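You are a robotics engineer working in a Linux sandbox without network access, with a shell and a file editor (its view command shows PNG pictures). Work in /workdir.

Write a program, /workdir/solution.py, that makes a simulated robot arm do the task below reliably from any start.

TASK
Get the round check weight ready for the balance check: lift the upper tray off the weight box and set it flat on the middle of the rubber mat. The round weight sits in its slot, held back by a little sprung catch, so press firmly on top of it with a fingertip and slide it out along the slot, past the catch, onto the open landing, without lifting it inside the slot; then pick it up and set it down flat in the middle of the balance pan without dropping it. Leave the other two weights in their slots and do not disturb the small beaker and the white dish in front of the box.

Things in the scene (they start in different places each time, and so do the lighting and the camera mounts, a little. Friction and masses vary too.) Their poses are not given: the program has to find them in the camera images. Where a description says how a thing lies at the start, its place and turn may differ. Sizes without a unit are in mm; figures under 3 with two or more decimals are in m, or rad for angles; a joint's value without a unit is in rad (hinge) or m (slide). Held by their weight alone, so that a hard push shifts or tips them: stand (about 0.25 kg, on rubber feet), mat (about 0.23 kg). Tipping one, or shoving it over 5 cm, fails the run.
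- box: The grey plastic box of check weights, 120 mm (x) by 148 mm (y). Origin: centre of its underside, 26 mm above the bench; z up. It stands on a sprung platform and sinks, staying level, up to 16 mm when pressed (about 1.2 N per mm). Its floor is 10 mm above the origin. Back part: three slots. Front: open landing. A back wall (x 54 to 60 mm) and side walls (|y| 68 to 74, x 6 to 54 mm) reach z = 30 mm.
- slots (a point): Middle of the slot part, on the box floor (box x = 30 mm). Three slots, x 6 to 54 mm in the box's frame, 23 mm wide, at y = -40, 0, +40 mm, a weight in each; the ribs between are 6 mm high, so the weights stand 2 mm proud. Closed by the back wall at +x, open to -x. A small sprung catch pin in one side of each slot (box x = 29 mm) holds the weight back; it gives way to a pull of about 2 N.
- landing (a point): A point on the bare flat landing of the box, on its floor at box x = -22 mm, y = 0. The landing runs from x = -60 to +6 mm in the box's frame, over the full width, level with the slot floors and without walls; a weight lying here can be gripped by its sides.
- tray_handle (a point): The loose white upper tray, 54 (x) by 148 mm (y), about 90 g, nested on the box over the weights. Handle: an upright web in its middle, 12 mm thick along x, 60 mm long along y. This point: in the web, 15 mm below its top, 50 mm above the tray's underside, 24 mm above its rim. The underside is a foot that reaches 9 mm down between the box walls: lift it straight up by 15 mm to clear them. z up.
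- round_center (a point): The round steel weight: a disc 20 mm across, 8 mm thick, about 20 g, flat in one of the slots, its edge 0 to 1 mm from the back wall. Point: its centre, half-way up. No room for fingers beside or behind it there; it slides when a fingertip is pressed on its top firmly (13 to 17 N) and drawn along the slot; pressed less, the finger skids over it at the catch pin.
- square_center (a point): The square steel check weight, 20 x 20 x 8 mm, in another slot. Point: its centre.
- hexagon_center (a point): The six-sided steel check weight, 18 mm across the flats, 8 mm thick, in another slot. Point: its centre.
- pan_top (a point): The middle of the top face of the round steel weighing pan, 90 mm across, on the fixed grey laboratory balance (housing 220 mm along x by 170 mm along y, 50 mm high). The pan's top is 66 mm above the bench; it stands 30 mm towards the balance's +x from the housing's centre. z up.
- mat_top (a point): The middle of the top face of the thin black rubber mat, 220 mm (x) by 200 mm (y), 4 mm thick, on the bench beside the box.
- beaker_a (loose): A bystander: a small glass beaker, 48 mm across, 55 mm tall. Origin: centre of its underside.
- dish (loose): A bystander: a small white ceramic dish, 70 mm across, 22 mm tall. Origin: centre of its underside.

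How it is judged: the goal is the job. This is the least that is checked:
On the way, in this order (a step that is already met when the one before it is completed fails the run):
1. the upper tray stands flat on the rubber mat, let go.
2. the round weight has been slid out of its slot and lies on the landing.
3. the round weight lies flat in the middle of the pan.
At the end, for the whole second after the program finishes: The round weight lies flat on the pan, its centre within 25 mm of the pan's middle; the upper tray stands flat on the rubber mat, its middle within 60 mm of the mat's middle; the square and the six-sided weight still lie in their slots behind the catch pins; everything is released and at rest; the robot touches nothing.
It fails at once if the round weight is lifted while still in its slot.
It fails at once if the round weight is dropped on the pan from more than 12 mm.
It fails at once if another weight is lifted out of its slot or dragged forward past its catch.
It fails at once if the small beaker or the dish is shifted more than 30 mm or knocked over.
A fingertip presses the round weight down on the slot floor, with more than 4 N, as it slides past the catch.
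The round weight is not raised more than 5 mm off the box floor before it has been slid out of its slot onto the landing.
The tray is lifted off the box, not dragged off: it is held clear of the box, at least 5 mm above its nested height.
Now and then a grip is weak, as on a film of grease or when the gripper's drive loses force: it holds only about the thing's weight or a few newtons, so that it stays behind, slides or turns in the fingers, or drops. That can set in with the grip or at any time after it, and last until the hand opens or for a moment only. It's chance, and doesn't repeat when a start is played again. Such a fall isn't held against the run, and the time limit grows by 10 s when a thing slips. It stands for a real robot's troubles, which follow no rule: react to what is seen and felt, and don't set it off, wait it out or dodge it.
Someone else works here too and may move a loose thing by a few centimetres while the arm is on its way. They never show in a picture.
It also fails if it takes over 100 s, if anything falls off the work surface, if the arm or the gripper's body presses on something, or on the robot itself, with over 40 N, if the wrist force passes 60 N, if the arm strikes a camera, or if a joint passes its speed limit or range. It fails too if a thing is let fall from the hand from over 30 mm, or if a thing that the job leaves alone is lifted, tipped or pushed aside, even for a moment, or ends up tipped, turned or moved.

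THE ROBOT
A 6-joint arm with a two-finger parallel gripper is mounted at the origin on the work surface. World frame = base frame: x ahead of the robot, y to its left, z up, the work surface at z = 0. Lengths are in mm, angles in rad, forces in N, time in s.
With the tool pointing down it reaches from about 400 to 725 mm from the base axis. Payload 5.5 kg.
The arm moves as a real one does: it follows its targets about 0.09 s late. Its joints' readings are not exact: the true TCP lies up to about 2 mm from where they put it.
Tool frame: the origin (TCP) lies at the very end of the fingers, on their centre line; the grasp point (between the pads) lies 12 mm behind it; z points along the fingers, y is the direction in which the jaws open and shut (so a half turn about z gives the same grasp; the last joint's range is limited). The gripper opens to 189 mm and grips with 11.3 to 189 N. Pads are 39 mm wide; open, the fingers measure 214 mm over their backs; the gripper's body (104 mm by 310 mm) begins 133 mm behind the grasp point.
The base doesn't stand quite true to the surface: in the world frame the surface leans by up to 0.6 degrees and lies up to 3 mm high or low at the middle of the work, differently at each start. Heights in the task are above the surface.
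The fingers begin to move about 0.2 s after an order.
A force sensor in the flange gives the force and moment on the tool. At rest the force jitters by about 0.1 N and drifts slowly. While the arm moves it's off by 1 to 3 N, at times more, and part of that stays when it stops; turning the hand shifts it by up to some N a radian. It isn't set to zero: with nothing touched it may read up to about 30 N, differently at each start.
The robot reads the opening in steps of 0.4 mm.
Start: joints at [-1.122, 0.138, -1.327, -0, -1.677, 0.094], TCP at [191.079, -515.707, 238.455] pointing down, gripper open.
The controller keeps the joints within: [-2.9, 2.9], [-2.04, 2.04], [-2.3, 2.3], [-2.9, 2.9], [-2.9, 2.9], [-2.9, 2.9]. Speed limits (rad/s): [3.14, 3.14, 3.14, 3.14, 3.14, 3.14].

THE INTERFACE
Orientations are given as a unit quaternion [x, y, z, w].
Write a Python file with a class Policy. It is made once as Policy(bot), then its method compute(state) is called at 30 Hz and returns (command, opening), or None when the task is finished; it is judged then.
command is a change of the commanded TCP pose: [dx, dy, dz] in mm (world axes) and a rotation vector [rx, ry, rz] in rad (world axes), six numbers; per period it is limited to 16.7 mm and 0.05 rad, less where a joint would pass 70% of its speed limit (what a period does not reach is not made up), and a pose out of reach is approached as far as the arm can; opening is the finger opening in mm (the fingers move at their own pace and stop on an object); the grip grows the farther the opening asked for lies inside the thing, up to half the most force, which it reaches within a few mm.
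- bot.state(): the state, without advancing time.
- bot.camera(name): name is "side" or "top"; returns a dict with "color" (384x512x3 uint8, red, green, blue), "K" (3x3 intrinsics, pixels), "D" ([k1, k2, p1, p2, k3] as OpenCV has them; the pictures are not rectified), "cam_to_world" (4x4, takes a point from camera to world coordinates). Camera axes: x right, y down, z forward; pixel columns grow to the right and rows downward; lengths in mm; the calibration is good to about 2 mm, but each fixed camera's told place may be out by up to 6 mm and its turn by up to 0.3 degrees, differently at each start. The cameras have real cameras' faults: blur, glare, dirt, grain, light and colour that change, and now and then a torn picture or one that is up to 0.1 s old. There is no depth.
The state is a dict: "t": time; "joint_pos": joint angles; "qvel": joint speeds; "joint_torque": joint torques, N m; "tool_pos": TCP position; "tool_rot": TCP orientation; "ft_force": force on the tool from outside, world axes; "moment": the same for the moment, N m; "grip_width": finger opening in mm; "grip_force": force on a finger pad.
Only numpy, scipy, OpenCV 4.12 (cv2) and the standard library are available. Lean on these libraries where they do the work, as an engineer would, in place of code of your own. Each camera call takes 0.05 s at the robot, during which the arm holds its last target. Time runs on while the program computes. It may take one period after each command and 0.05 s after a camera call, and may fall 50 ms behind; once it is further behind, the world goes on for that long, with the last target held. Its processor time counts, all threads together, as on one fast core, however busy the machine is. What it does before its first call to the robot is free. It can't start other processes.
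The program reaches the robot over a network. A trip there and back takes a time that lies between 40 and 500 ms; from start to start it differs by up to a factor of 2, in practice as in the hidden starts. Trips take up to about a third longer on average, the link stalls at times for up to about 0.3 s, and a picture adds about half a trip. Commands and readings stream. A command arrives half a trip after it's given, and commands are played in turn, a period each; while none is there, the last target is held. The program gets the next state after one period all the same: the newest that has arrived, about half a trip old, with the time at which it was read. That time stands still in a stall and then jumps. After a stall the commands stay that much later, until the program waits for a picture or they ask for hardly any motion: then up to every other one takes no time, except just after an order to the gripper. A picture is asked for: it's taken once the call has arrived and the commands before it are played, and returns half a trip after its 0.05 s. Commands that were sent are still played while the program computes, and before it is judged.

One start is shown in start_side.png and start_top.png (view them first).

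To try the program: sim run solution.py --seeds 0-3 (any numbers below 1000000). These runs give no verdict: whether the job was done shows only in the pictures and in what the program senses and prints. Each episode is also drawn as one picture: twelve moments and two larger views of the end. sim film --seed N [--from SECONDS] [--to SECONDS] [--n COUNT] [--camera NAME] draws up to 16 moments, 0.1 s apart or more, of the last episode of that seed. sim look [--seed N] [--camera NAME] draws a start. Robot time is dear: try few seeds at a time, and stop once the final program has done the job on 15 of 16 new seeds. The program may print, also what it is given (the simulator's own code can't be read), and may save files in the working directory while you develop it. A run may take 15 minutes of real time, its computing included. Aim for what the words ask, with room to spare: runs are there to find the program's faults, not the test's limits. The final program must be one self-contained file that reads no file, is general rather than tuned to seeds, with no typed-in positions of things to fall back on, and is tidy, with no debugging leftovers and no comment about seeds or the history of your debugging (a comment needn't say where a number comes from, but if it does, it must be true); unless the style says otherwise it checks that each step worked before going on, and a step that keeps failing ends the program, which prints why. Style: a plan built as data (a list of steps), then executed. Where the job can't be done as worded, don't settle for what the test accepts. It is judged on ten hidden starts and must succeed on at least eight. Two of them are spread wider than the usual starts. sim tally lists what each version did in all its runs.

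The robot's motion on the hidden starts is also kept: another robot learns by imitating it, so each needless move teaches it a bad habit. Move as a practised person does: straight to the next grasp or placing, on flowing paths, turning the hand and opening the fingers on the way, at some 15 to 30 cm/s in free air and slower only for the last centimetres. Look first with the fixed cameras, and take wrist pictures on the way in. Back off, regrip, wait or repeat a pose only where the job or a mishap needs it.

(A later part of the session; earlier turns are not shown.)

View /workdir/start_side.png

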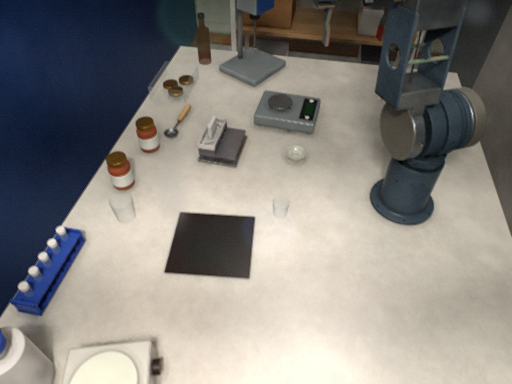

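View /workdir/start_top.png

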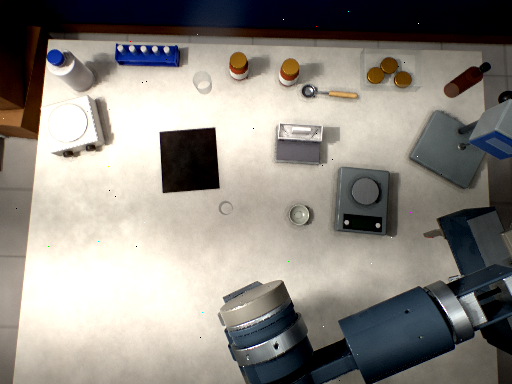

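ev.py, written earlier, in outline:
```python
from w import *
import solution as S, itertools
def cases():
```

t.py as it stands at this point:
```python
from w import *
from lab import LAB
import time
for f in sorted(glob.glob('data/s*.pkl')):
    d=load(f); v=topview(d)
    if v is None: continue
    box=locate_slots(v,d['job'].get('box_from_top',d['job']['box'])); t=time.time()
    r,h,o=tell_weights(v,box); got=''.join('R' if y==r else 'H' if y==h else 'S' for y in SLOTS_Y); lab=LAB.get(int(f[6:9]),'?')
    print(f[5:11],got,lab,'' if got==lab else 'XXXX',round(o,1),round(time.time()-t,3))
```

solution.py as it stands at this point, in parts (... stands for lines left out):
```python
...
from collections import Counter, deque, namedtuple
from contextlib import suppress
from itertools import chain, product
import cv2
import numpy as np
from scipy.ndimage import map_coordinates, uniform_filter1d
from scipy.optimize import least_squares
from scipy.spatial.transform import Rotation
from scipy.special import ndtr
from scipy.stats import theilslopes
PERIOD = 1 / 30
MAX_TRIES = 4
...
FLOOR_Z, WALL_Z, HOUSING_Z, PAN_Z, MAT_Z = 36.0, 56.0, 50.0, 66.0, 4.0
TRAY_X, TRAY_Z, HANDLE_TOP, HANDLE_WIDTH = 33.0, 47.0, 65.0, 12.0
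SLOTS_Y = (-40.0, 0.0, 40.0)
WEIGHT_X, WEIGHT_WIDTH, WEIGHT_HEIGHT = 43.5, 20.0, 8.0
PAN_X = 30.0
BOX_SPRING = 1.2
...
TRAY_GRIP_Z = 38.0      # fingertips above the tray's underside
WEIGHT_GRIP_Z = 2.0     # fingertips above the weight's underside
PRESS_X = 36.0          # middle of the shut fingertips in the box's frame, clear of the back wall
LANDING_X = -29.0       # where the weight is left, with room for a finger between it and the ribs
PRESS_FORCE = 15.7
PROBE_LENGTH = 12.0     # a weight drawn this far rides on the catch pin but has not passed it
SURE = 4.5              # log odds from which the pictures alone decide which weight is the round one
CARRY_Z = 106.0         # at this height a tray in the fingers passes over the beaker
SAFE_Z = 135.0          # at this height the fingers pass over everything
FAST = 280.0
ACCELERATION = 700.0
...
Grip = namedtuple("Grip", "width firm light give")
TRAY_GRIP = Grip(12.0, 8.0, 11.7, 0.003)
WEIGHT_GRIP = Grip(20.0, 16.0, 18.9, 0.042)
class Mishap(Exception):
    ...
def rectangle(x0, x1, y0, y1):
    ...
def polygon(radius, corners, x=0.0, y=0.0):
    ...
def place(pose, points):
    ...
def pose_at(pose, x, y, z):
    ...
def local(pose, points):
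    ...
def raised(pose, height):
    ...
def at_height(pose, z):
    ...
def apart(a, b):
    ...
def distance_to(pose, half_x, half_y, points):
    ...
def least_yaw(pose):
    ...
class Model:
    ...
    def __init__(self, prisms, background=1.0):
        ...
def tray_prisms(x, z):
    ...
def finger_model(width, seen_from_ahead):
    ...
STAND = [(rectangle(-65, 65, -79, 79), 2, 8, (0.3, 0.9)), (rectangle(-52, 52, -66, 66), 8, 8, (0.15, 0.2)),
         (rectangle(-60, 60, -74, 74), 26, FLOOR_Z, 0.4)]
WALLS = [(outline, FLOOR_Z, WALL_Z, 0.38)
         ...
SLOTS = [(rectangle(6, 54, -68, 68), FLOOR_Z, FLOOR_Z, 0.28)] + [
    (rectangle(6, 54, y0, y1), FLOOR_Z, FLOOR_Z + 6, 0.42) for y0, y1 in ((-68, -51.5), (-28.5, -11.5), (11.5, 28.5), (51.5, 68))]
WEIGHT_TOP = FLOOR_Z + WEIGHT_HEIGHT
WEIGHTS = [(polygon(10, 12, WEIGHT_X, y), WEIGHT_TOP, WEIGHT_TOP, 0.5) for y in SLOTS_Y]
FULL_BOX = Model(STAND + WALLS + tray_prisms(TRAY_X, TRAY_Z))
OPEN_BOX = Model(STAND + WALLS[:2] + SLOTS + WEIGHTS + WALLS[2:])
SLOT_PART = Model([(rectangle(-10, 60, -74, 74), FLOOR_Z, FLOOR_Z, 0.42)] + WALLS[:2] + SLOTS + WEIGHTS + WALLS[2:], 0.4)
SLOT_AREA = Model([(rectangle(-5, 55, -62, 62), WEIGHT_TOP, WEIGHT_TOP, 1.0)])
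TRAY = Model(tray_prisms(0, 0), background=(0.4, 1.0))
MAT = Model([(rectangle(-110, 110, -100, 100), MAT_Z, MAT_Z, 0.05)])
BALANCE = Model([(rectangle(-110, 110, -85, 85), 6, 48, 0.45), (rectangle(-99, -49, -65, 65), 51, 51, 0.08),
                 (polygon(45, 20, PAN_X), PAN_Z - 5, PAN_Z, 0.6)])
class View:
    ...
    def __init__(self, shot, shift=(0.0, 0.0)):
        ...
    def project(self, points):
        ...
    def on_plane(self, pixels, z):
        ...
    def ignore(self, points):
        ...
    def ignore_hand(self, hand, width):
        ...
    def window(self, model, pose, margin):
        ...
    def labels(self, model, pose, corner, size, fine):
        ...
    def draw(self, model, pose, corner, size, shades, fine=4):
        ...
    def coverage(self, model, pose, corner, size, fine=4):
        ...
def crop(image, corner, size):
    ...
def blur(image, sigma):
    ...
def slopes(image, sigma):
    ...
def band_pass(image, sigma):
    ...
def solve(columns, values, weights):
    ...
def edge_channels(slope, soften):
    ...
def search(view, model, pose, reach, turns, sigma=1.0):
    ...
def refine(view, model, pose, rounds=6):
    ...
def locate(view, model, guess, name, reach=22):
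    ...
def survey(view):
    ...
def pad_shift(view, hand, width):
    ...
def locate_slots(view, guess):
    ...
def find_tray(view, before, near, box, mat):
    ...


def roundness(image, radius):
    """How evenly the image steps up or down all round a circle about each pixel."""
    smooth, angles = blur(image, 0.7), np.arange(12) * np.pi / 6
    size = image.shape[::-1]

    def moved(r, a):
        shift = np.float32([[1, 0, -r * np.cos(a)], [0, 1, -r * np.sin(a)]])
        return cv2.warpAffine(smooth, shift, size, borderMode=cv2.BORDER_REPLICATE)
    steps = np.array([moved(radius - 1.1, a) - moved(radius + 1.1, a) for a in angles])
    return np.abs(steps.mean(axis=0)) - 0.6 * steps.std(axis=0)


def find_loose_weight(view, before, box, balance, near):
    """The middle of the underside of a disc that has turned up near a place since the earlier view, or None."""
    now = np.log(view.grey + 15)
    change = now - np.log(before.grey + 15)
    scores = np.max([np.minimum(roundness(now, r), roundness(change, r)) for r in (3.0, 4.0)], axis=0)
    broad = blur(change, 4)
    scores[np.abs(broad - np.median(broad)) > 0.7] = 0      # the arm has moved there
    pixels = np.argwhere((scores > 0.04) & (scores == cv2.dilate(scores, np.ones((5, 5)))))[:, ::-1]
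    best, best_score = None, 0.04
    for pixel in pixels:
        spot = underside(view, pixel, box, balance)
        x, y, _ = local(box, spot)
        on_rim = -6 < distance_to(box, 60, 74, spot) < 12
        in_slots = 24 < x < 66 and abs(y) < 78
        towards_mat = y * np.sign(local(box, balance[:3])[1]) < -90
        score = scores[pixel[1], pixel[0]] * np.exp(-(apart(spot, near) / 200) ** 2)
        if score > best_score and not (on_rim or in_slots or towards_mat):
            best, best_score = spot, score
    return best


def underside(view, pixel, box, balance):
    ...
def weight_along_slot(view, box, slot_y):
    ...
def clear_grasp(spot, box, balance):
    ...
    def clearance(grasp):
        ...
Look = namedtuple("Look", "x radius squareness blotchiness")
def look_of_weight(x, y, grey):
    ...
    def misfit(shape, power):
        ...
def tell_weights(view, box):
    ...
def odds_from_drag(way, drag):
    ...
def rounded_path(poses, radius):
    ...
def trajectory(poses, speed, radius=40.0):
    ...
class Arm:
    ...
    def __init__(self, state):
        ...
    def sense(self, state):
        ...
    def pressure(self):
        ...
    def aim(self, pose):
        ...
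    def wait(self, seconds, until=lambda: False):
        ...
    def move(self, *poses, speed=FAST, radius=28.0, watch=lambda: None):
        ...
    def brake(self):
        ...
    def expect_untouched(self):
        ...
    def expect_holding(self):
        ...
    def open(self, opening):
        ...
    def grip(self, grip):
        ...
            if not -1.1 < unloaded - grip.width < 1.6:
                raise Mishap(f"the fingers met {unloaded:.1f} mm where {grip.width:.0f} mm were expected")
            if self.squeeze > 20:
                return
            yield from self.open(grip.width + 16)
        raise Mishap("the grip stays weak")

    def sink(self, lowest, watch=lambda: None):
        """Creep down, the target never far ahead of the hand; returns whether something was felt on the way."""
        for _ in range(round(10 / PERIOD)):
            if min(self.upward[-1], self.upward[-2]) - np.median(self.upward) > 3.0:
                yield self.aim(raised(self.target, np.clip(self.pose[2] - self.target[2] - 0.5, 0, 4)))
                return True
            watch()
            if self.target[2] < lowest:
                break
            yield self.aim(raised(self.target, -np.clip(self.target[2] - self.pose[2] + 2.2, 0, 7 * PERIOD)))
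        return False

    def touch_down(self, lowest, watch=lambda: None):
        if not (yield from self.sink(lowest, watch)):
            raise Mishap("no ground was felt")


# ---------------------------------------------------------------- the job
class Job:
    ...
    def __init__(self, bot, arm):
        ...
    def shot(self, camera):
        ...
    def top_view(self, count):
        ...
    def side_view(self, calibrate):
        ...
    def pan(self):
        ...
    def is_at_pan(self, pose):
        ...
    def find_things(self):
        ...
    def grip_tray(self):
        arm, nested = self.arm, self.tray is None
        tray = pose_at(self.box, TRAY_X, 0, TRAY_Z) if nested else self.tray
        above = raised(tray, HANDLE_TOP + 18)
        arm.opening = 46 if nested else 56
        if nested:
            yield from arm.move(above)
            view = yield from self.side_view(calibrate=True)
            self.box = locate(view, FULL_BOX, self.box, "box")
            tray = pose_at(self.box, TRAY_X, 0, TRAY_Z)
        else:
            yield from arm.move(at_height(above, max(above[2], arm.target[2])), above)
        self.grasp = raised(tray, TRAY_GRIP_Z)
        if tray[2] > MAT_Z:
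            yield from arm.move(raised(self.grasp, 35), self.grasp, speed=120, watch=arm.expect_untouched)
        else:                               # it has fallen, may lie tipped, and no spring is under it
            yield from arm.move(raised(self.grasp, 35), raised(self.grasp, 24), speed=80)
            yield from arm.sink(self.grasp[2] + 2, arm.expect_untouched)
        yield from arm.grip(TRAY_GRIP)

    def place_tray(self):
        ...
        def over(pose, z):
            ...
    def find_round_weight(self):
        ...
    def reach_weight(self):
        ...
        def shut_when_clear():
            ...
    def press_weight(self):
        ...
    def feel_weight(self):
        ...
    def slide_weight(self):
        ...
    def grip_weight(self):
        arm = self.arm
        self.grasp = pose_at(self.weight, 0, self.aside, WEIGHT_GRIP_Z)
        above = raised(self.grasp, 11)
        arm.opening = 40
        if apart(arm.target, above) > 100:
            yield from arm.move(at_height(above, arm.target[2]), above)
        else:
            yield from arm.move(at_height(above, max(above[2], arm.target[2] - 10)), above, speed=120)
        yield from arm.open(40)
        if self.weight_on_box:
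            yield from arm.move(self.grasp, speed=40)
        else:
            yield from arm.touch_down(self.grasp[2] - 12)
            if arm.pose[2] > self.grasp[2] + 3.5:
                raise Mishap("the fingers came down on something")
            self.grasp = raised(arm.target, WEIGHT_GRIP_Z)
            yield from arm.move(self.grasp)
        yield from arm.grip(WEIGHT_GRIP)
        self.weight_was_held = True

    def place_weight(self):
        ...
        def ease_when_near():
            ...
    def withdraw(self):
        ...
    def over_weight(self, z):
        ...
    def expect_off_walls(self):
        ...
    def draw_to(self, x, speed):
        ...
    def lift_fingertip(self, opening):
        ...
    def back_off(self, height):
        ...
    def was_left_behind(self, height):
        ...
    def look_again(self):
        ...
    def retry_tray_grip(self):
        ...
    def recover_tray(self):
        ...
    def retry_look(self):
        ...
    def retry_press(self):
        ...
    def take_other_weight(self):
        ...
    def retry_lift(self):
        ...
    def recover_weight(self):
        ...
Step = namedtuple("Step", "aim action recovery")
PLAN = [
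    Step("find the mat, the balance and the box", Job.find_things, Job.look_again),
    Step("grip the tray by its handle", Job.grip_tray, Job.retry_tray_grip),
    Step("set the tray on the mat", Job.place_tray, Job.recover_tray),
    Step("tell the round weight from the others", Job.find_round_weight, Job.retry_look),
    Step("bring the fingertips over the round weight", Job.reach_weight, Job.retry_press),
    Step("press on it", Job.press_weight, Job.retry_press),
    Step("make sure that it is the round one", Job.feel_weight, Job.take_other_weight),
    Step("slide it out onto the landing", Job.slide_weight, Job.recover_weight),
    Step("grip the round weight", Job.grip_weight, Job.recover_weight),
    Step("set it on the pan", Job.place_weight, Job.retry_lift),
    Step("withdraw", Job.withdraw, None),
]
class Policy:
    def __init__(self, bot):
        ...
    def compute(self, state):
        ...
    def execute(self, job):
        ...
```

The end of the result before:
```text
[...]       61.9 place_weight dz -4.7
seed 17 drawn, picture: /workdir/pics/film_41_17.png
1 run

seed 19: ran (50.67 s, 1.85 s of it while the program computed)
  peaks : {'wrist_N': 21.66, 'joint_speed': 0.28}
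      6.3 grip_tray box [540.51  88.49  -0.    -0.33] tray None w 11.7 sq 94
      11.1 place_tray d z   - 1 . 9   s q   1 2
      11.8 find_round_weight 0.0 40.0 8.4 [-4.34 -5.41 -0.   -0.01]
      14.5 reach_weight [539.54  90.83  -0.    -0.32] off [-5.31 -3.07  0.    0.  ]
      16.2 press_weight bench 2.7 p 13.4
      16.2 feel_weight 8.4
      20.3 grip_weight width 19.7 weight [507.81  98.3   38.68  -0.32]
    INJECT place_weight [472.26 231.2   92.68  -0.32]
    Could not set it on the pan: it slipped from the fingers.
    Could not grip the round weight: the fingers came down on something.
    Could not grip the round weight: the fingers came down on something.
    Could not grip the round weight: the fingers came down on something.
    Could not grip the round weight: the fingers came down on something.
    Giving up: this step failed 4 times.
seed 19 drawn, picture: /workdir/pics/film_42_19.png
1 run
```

```bash
cd /workdir && cat > o13.py <<'E'
from ev import *
ims=[]
for f in ('s017_2','s019_2'):
    d=load('data/%s.pkl'%f); P=[p for p in d['pics'] if p[0]=='recover_weight']; j=d['job']; print(j)
    for k in range(0,len(P),3):
        v=View(dict(P[k][2],color=np.mean([p[2]['color'] for p in P[k:k+3]],0)))
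        spot=find_loose_weight(v,topview(d),j['box_from_top'],j['balance'],j['weight']); print(P[k][3]['t'],spot,local(j['balance'],spot),clear_grasp(spot,j['box_from_top'],j['balance']))
        im,c,size=zoom(v,spot,6,30); q=(v.project(spot+[0,0,8])[0]-c+.5)*6; cv2.circle(im,tuple(q.astype(int)),2,(0,0,255)); ims.append(im)
    ims+=[np.zeros_like(im)]*(-len(ims)%4)
grid(ims,4)
E
python3 o13.py; python3 plot.py data/s019_2.pkl 22 32; cp pics/p.png pics/p2.png;  python3 plot.py data/s017_2.pkl 44 62
```

View /workdir/pics/a.png

View /workdir/pics/p.png

View /workdir/pics/p2.png

```text
{'mat': array([406.85, 253.01,   0.  ,  -0.04]), 'balance': array([ 449.9 , -335.45,    0.  ,    0.1 ]), 'box': array([470.53, -95.67,   0.  ,  -0.09]), 'grasp': array([ 445.79, -219.59,    1.44,   -0.01]), 'top_offset': array([ 8.67, -1.83,  0.  ,  0.  ]), 'bench_z': np.float64(1.781392456196599), 'box_from_top': array([461.86, -93.83,   0.  ,  -0.09]), 'slot': -40.0, 'other_slot': 40.0, 'odds': np.float64(8.706658587110816), 'wall_margin': 0.0, 'beside_finger': array([ 7.25, -0.6 ]), 'weight': array([ 445.79, -219.59,    1.78,   -0.01]), 'aside': 0, 'weight_was_held': True}
23.0083 [ 437.12 -217.75    0.  ] [ -0.56 118.38   0.  ] (np.float64(-0.009999999999998677), 0)
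33.8333 [ 437.12 -217.75    0.  ] [ -0.56 118.38   0.  ] (np.float64(-0.009999999999998677), 0)
44.3083 [ 437.12 -217.75    0.  ] [ -0.56 118.38   0.  ] (np.float64(-0.009999999999998677), 0)
50.8917 [ 437.12 -217.75    0.  ] [ -0.56 118.38   0.  ] (np.float64(-0.009999999999998677), 0)
{'mat': array([ 518.72, -266.68,    0.  ,   -0.04]), 'balance': array([427.9 , 306.05,   0.  ,   0.07]), 'box': array([538.99,  90.38,   0.  ,  -0.3 ]), 'grasp': array([414.41, 256.61,  54.68,  -0.53]), 'top_offset': array([-5.31, -3.07,  0.  ,  0.  ]), 'bench_z': np.float64(2.681589040316055), 'box_from_top': array([544.3 ,  93.46,   0.  ,  -0.3 ]), 'slot': 0.0, 'other_slot': 40.0, 'odds': np.float64(8.354496399832492), 'wall_margin': 0.0, 'beside_finger': array([ 6.9 , -2.26]), 'weight': array([421.52, 268.67,  52.68,  -0.53]), 'aside': -14, 'weight_was_held': True}
25.0083 [426.83 271.74  50.  ] [ -3.36 -34.17  50.  ] (np.float64(-0.533065290933829), -14)
31.8583 [426.83 271.74  50.  ] [ -3.36 -34.17  50.  ] (np.float64(-0.533065290933829), -14)
38.6333 [426.83 271.74  50.  ] [ -3.36 -34.17  50.  ] (np.float64(-0.533065290933829), -14)
45.525 [426.83 271.74  50.  ] [ -3.36 -34.17  50.  ] (np.float64(-0.533065290933829), -14)
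```

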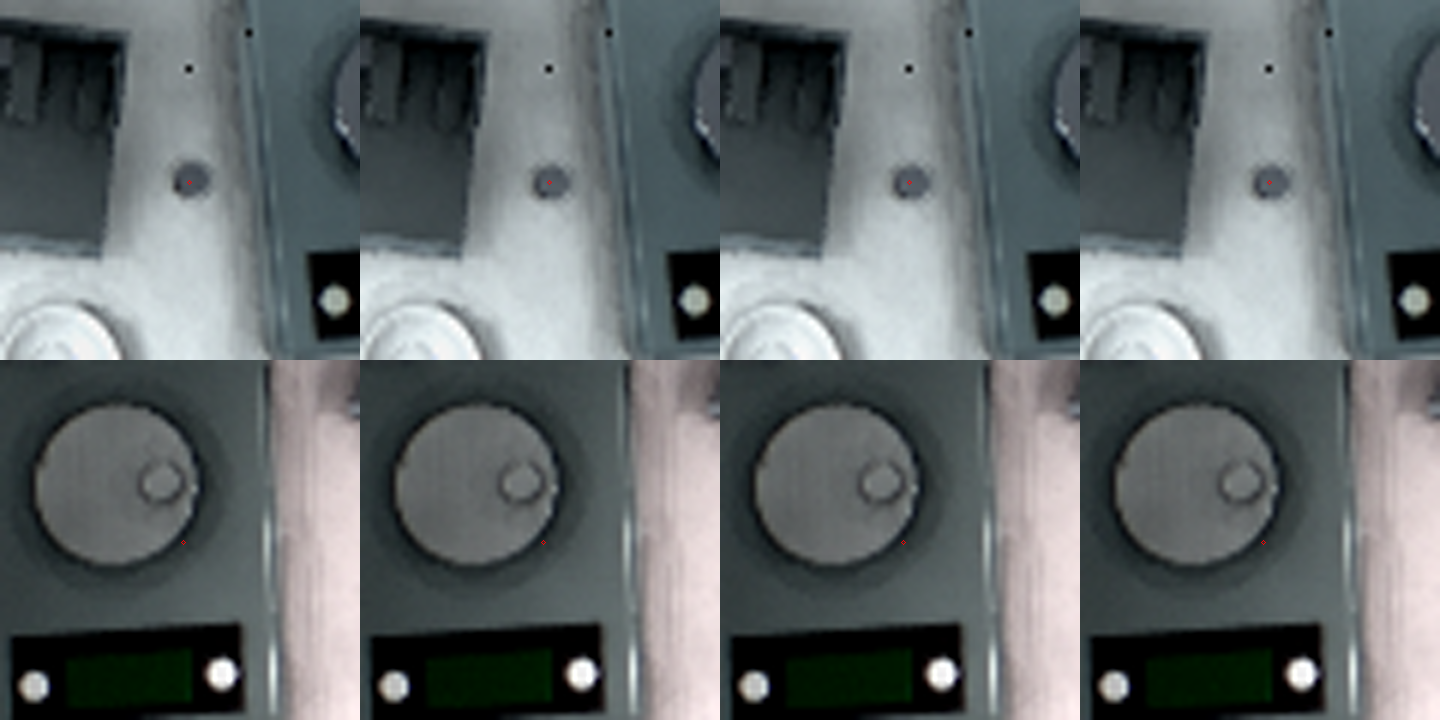

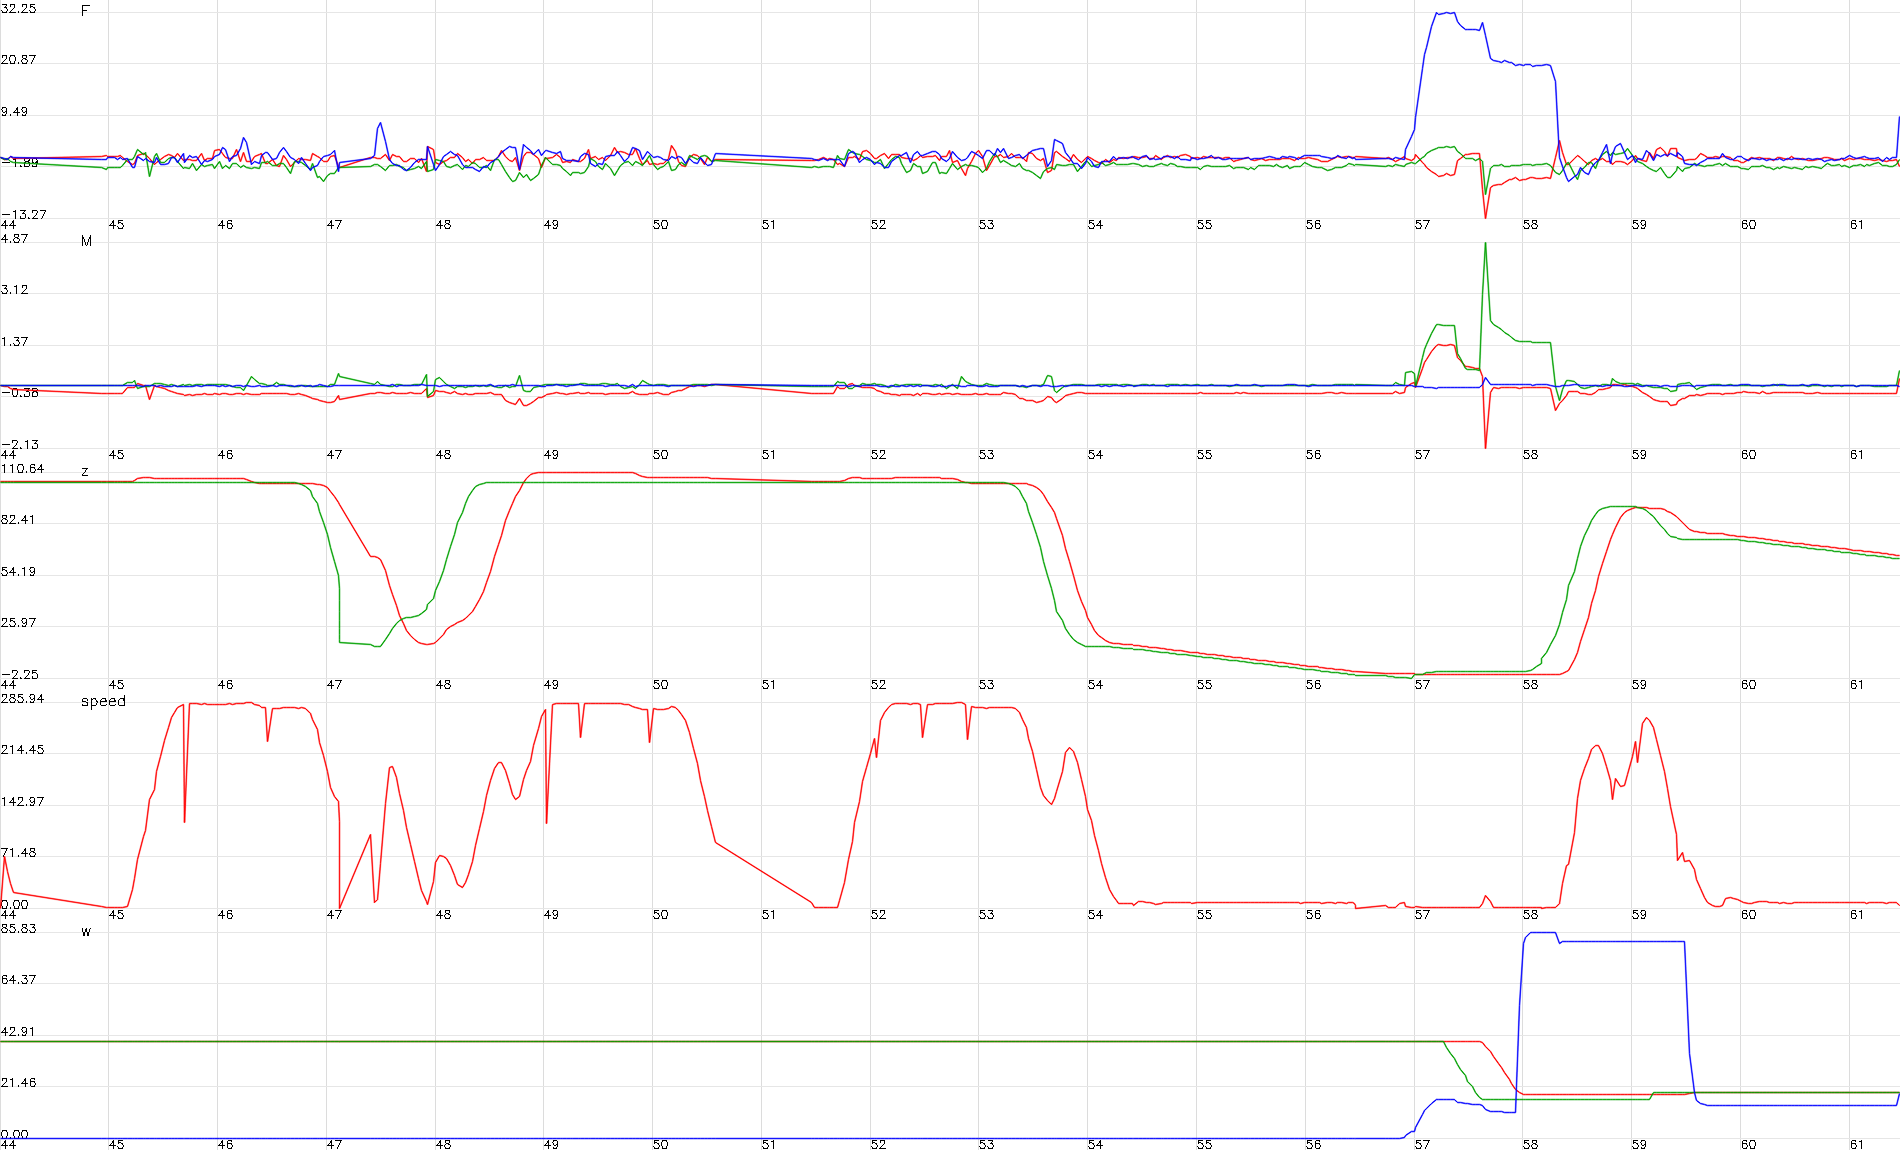

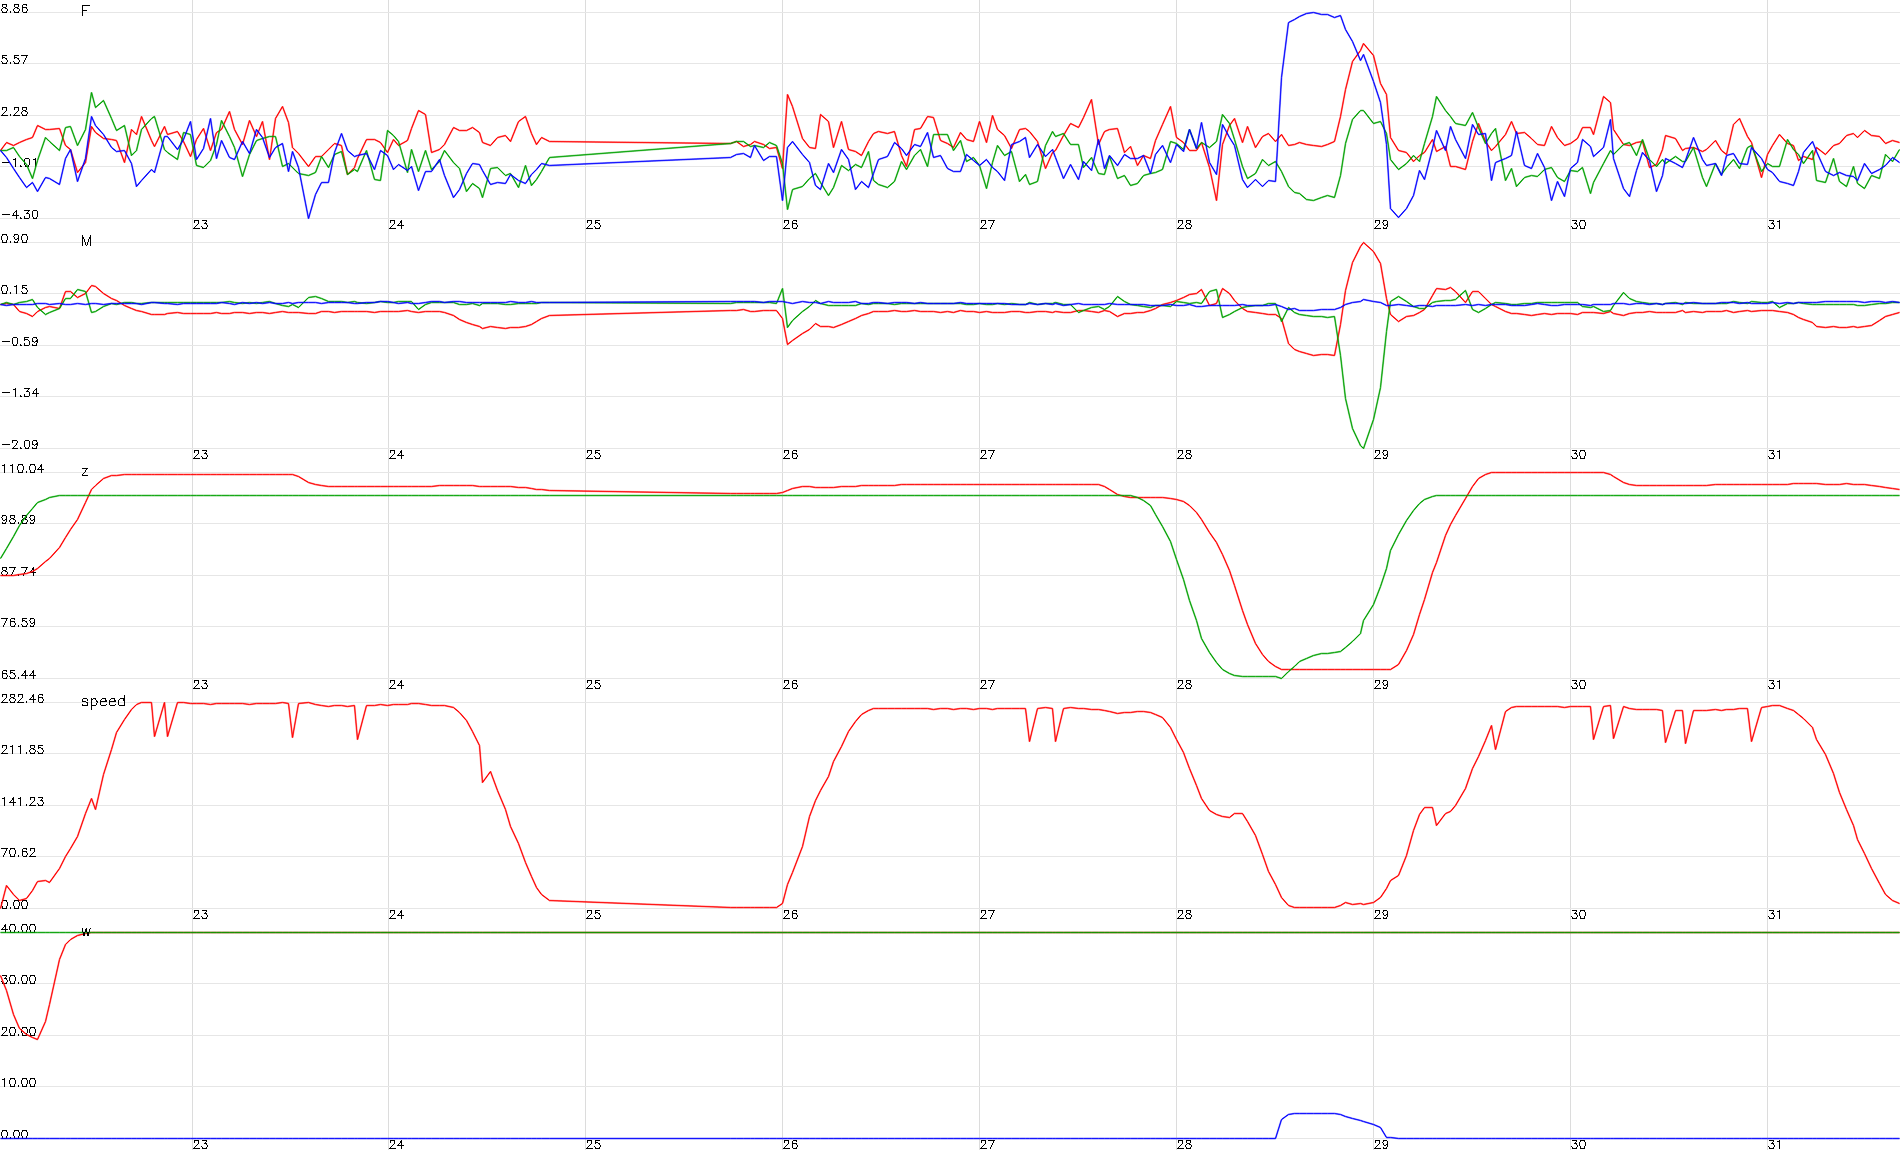

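```bash
cd /workdir && python3 - <<'E'
s=open('solution.py').read()
def rep(a,b):
    global s
    assert s.count(a)==1,a
    s=s.replace(a,b)
rep('''    """How evenly the image steps up or down all round a circle about each pixel."""''','''    """How evenly the image steps up, steps down or dips all round a circle about each pixel."""''')
rep('''    def moved(r, a):
        shift = np.float32([[1, 0, -r * np.cos(a)], [0, 1, -r * np.sin(a)]])
        return cv2.warpAffine(smooth, shift, size, borderMode=cv2.BORDER_REPLICATE)
    steps = np.array([moved(radius - 1.1, a) - moved(radius + 1.1, a) for a in angles])
    return np.abs(steps.mean(axis=0)) - 0.6 * steps.std(axis=0)
''','''    def circle(r):
        shifts = (np.float32([[1, 0, -r * np.cos(a)], [0, 1, -r * np.sin(a)]]) for a in angles)
        return np.array([cv2.warpAffine(smooth, shift, size, borderMode=cv2.BORDER_REPLICATE) for shift in shifts])

    inner, rim, outer = circle(radius - 1.3), circle(radius), circle(radius + 1.3)
    return np.max([ring.mean(axis=0) - 0.6 * ring.std(axis=0)
                   for ring in (inner - outer, outer - inner, inner + outer - 2 * rim)], axis=0)
''')
rep("for r in (3.0, 4.0)]","for r in (3.3, 4.0)]")
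rep('''    def sink(self, lowest, watch=lambda: None):''','''    def sink(self, lowest, watch, speed=7.0):''')
rep("0, 7 * PERIOD)))","0, speed * PERIOD)))")
rep("def touch_down(self, lowest, watch=lambda: None):","def touch_down(self, lowest, watch):")
rep("yield from arm.sink(self.grasp[2] + 2, arm.expect_untouched)","yield from arm.wait(0.5)\n            yield from arm.sink(self.grasp[2] + 2, arm.expect_untouched, speed=5.5)")
rep('''        else:
            yield from arm.touch_down(self.grasp[2] - 12)
            if arm.pose[2] > self.grasp[2] + 3.5:
                raise Mishap("the fingers came down on something")
            self.grasp = raised(arm.target, WEIGHT_GRIP_Z)
            yield from arm.move(self.grasp)
''','''        else:                               # no spring is under it
            yield from arm.wait(0.5)
            if (yield from arm.sink(self.grasp[2] + 0.5, arm.expect_untouched, speed=4.5)):
                raise Mishap("the fingers came down on something")
''')
open('solution.py','w').write(s)
E
cat > o14.py <<'E'
from ev import *
import time
ims=[]
for f in sorted(glob.glob('data/s*.pkl')):
    d=load(f); P=[p for p in d['pics'] if p[0]=='recover_weight']; j=d['job']
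    if not P or 'box_from_top' not in j: continue
    for k in range(0,min(len(P),6),3):
        v=View(dict(P[k][2],color=np.mean([p[2]['color'] for p in P[k:k+3]],0))); b=topview(d)
        t=time.time(); spot=find_loose_weight(v,b,j['box_from_top'],j['balance'],j['weight']); t=time.time()-t
        now=np.log(v.grey+15); ch=now-np.log(b.grey+15); sc=np.max([np.minimum(roundness(now, r), roundness(ch, r)) for r in (3.3, 4.0)], axis=0)
        c=v.project(j['weight'][:3])[0].astype(int); w=sc[c[1]-40:c[1]+40,c[0]-40:c[0]+40]; pk=np.sort(w[w==cv2.dilate(w,np.ones((5,5)))])[::-1][:4]
        print(f,spot,round(t,2),pk.round(3)*10)
        if spot is None: spot=j['weight'][:3]
        im,c,size=zoom(v,spot,6,30); q=(v.project(spot+[0,0,8])[0]-c+.5)*6; cv2.circle(im,tuple(q.astype(int)),2,(0,0,255)); ims.append(im)
grid(ims,4)
E
python3 o14.py
```

View /workdir/pics/a.png

```text
data/s005_1.pkl [540.99  83.38  36.  ] 0.32 [3.13 0.97 0.73 0.61]
data/s009_0.pkl [ 449.56 -136.03   36.  ] 0.27 [0.78 0.59 0.5  0.49]
data/s009_0.pkl [ 469.18 -326.13   66.  ] 0.29 [1.55 0.68 0.61 0.61]
data/s009_1.pkl [438.78 -95.77  36.  ] 0.28 [3.61 3.17 2.57 2.29]
data/s010_0.pkl [ 499.52 -305.69   66.  ] 0.3 [2.57 0.39 0.34 0.33]
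data/s011_0.pkl [478.71 271.33  66.  ] 0.22 [1.18 0.6  0.59 0.41]
data/s017_1.pkl [ 455.33 -238.79    0.  ] 0.28 [4.92 3.2  1.39 0.8 ]
data/s017_2.pkl [ 437.12 -217.75    0.  ] 0.27 [4.27 3.39 1.24 0.71]
data/s017_2.pkl [ 437.12 -217.75    0.  ] 0.26 [3.62 3.44 1.18 0.78]
data/s019_2.pkl [458.43 282.87  66.  ] 0.25 [1.59 1.39 0.66 0.63]
data/s019_2.pkl [458.43 282.87  66.  ] 0.26 [1.56 1.42 0.66 0.63]
```

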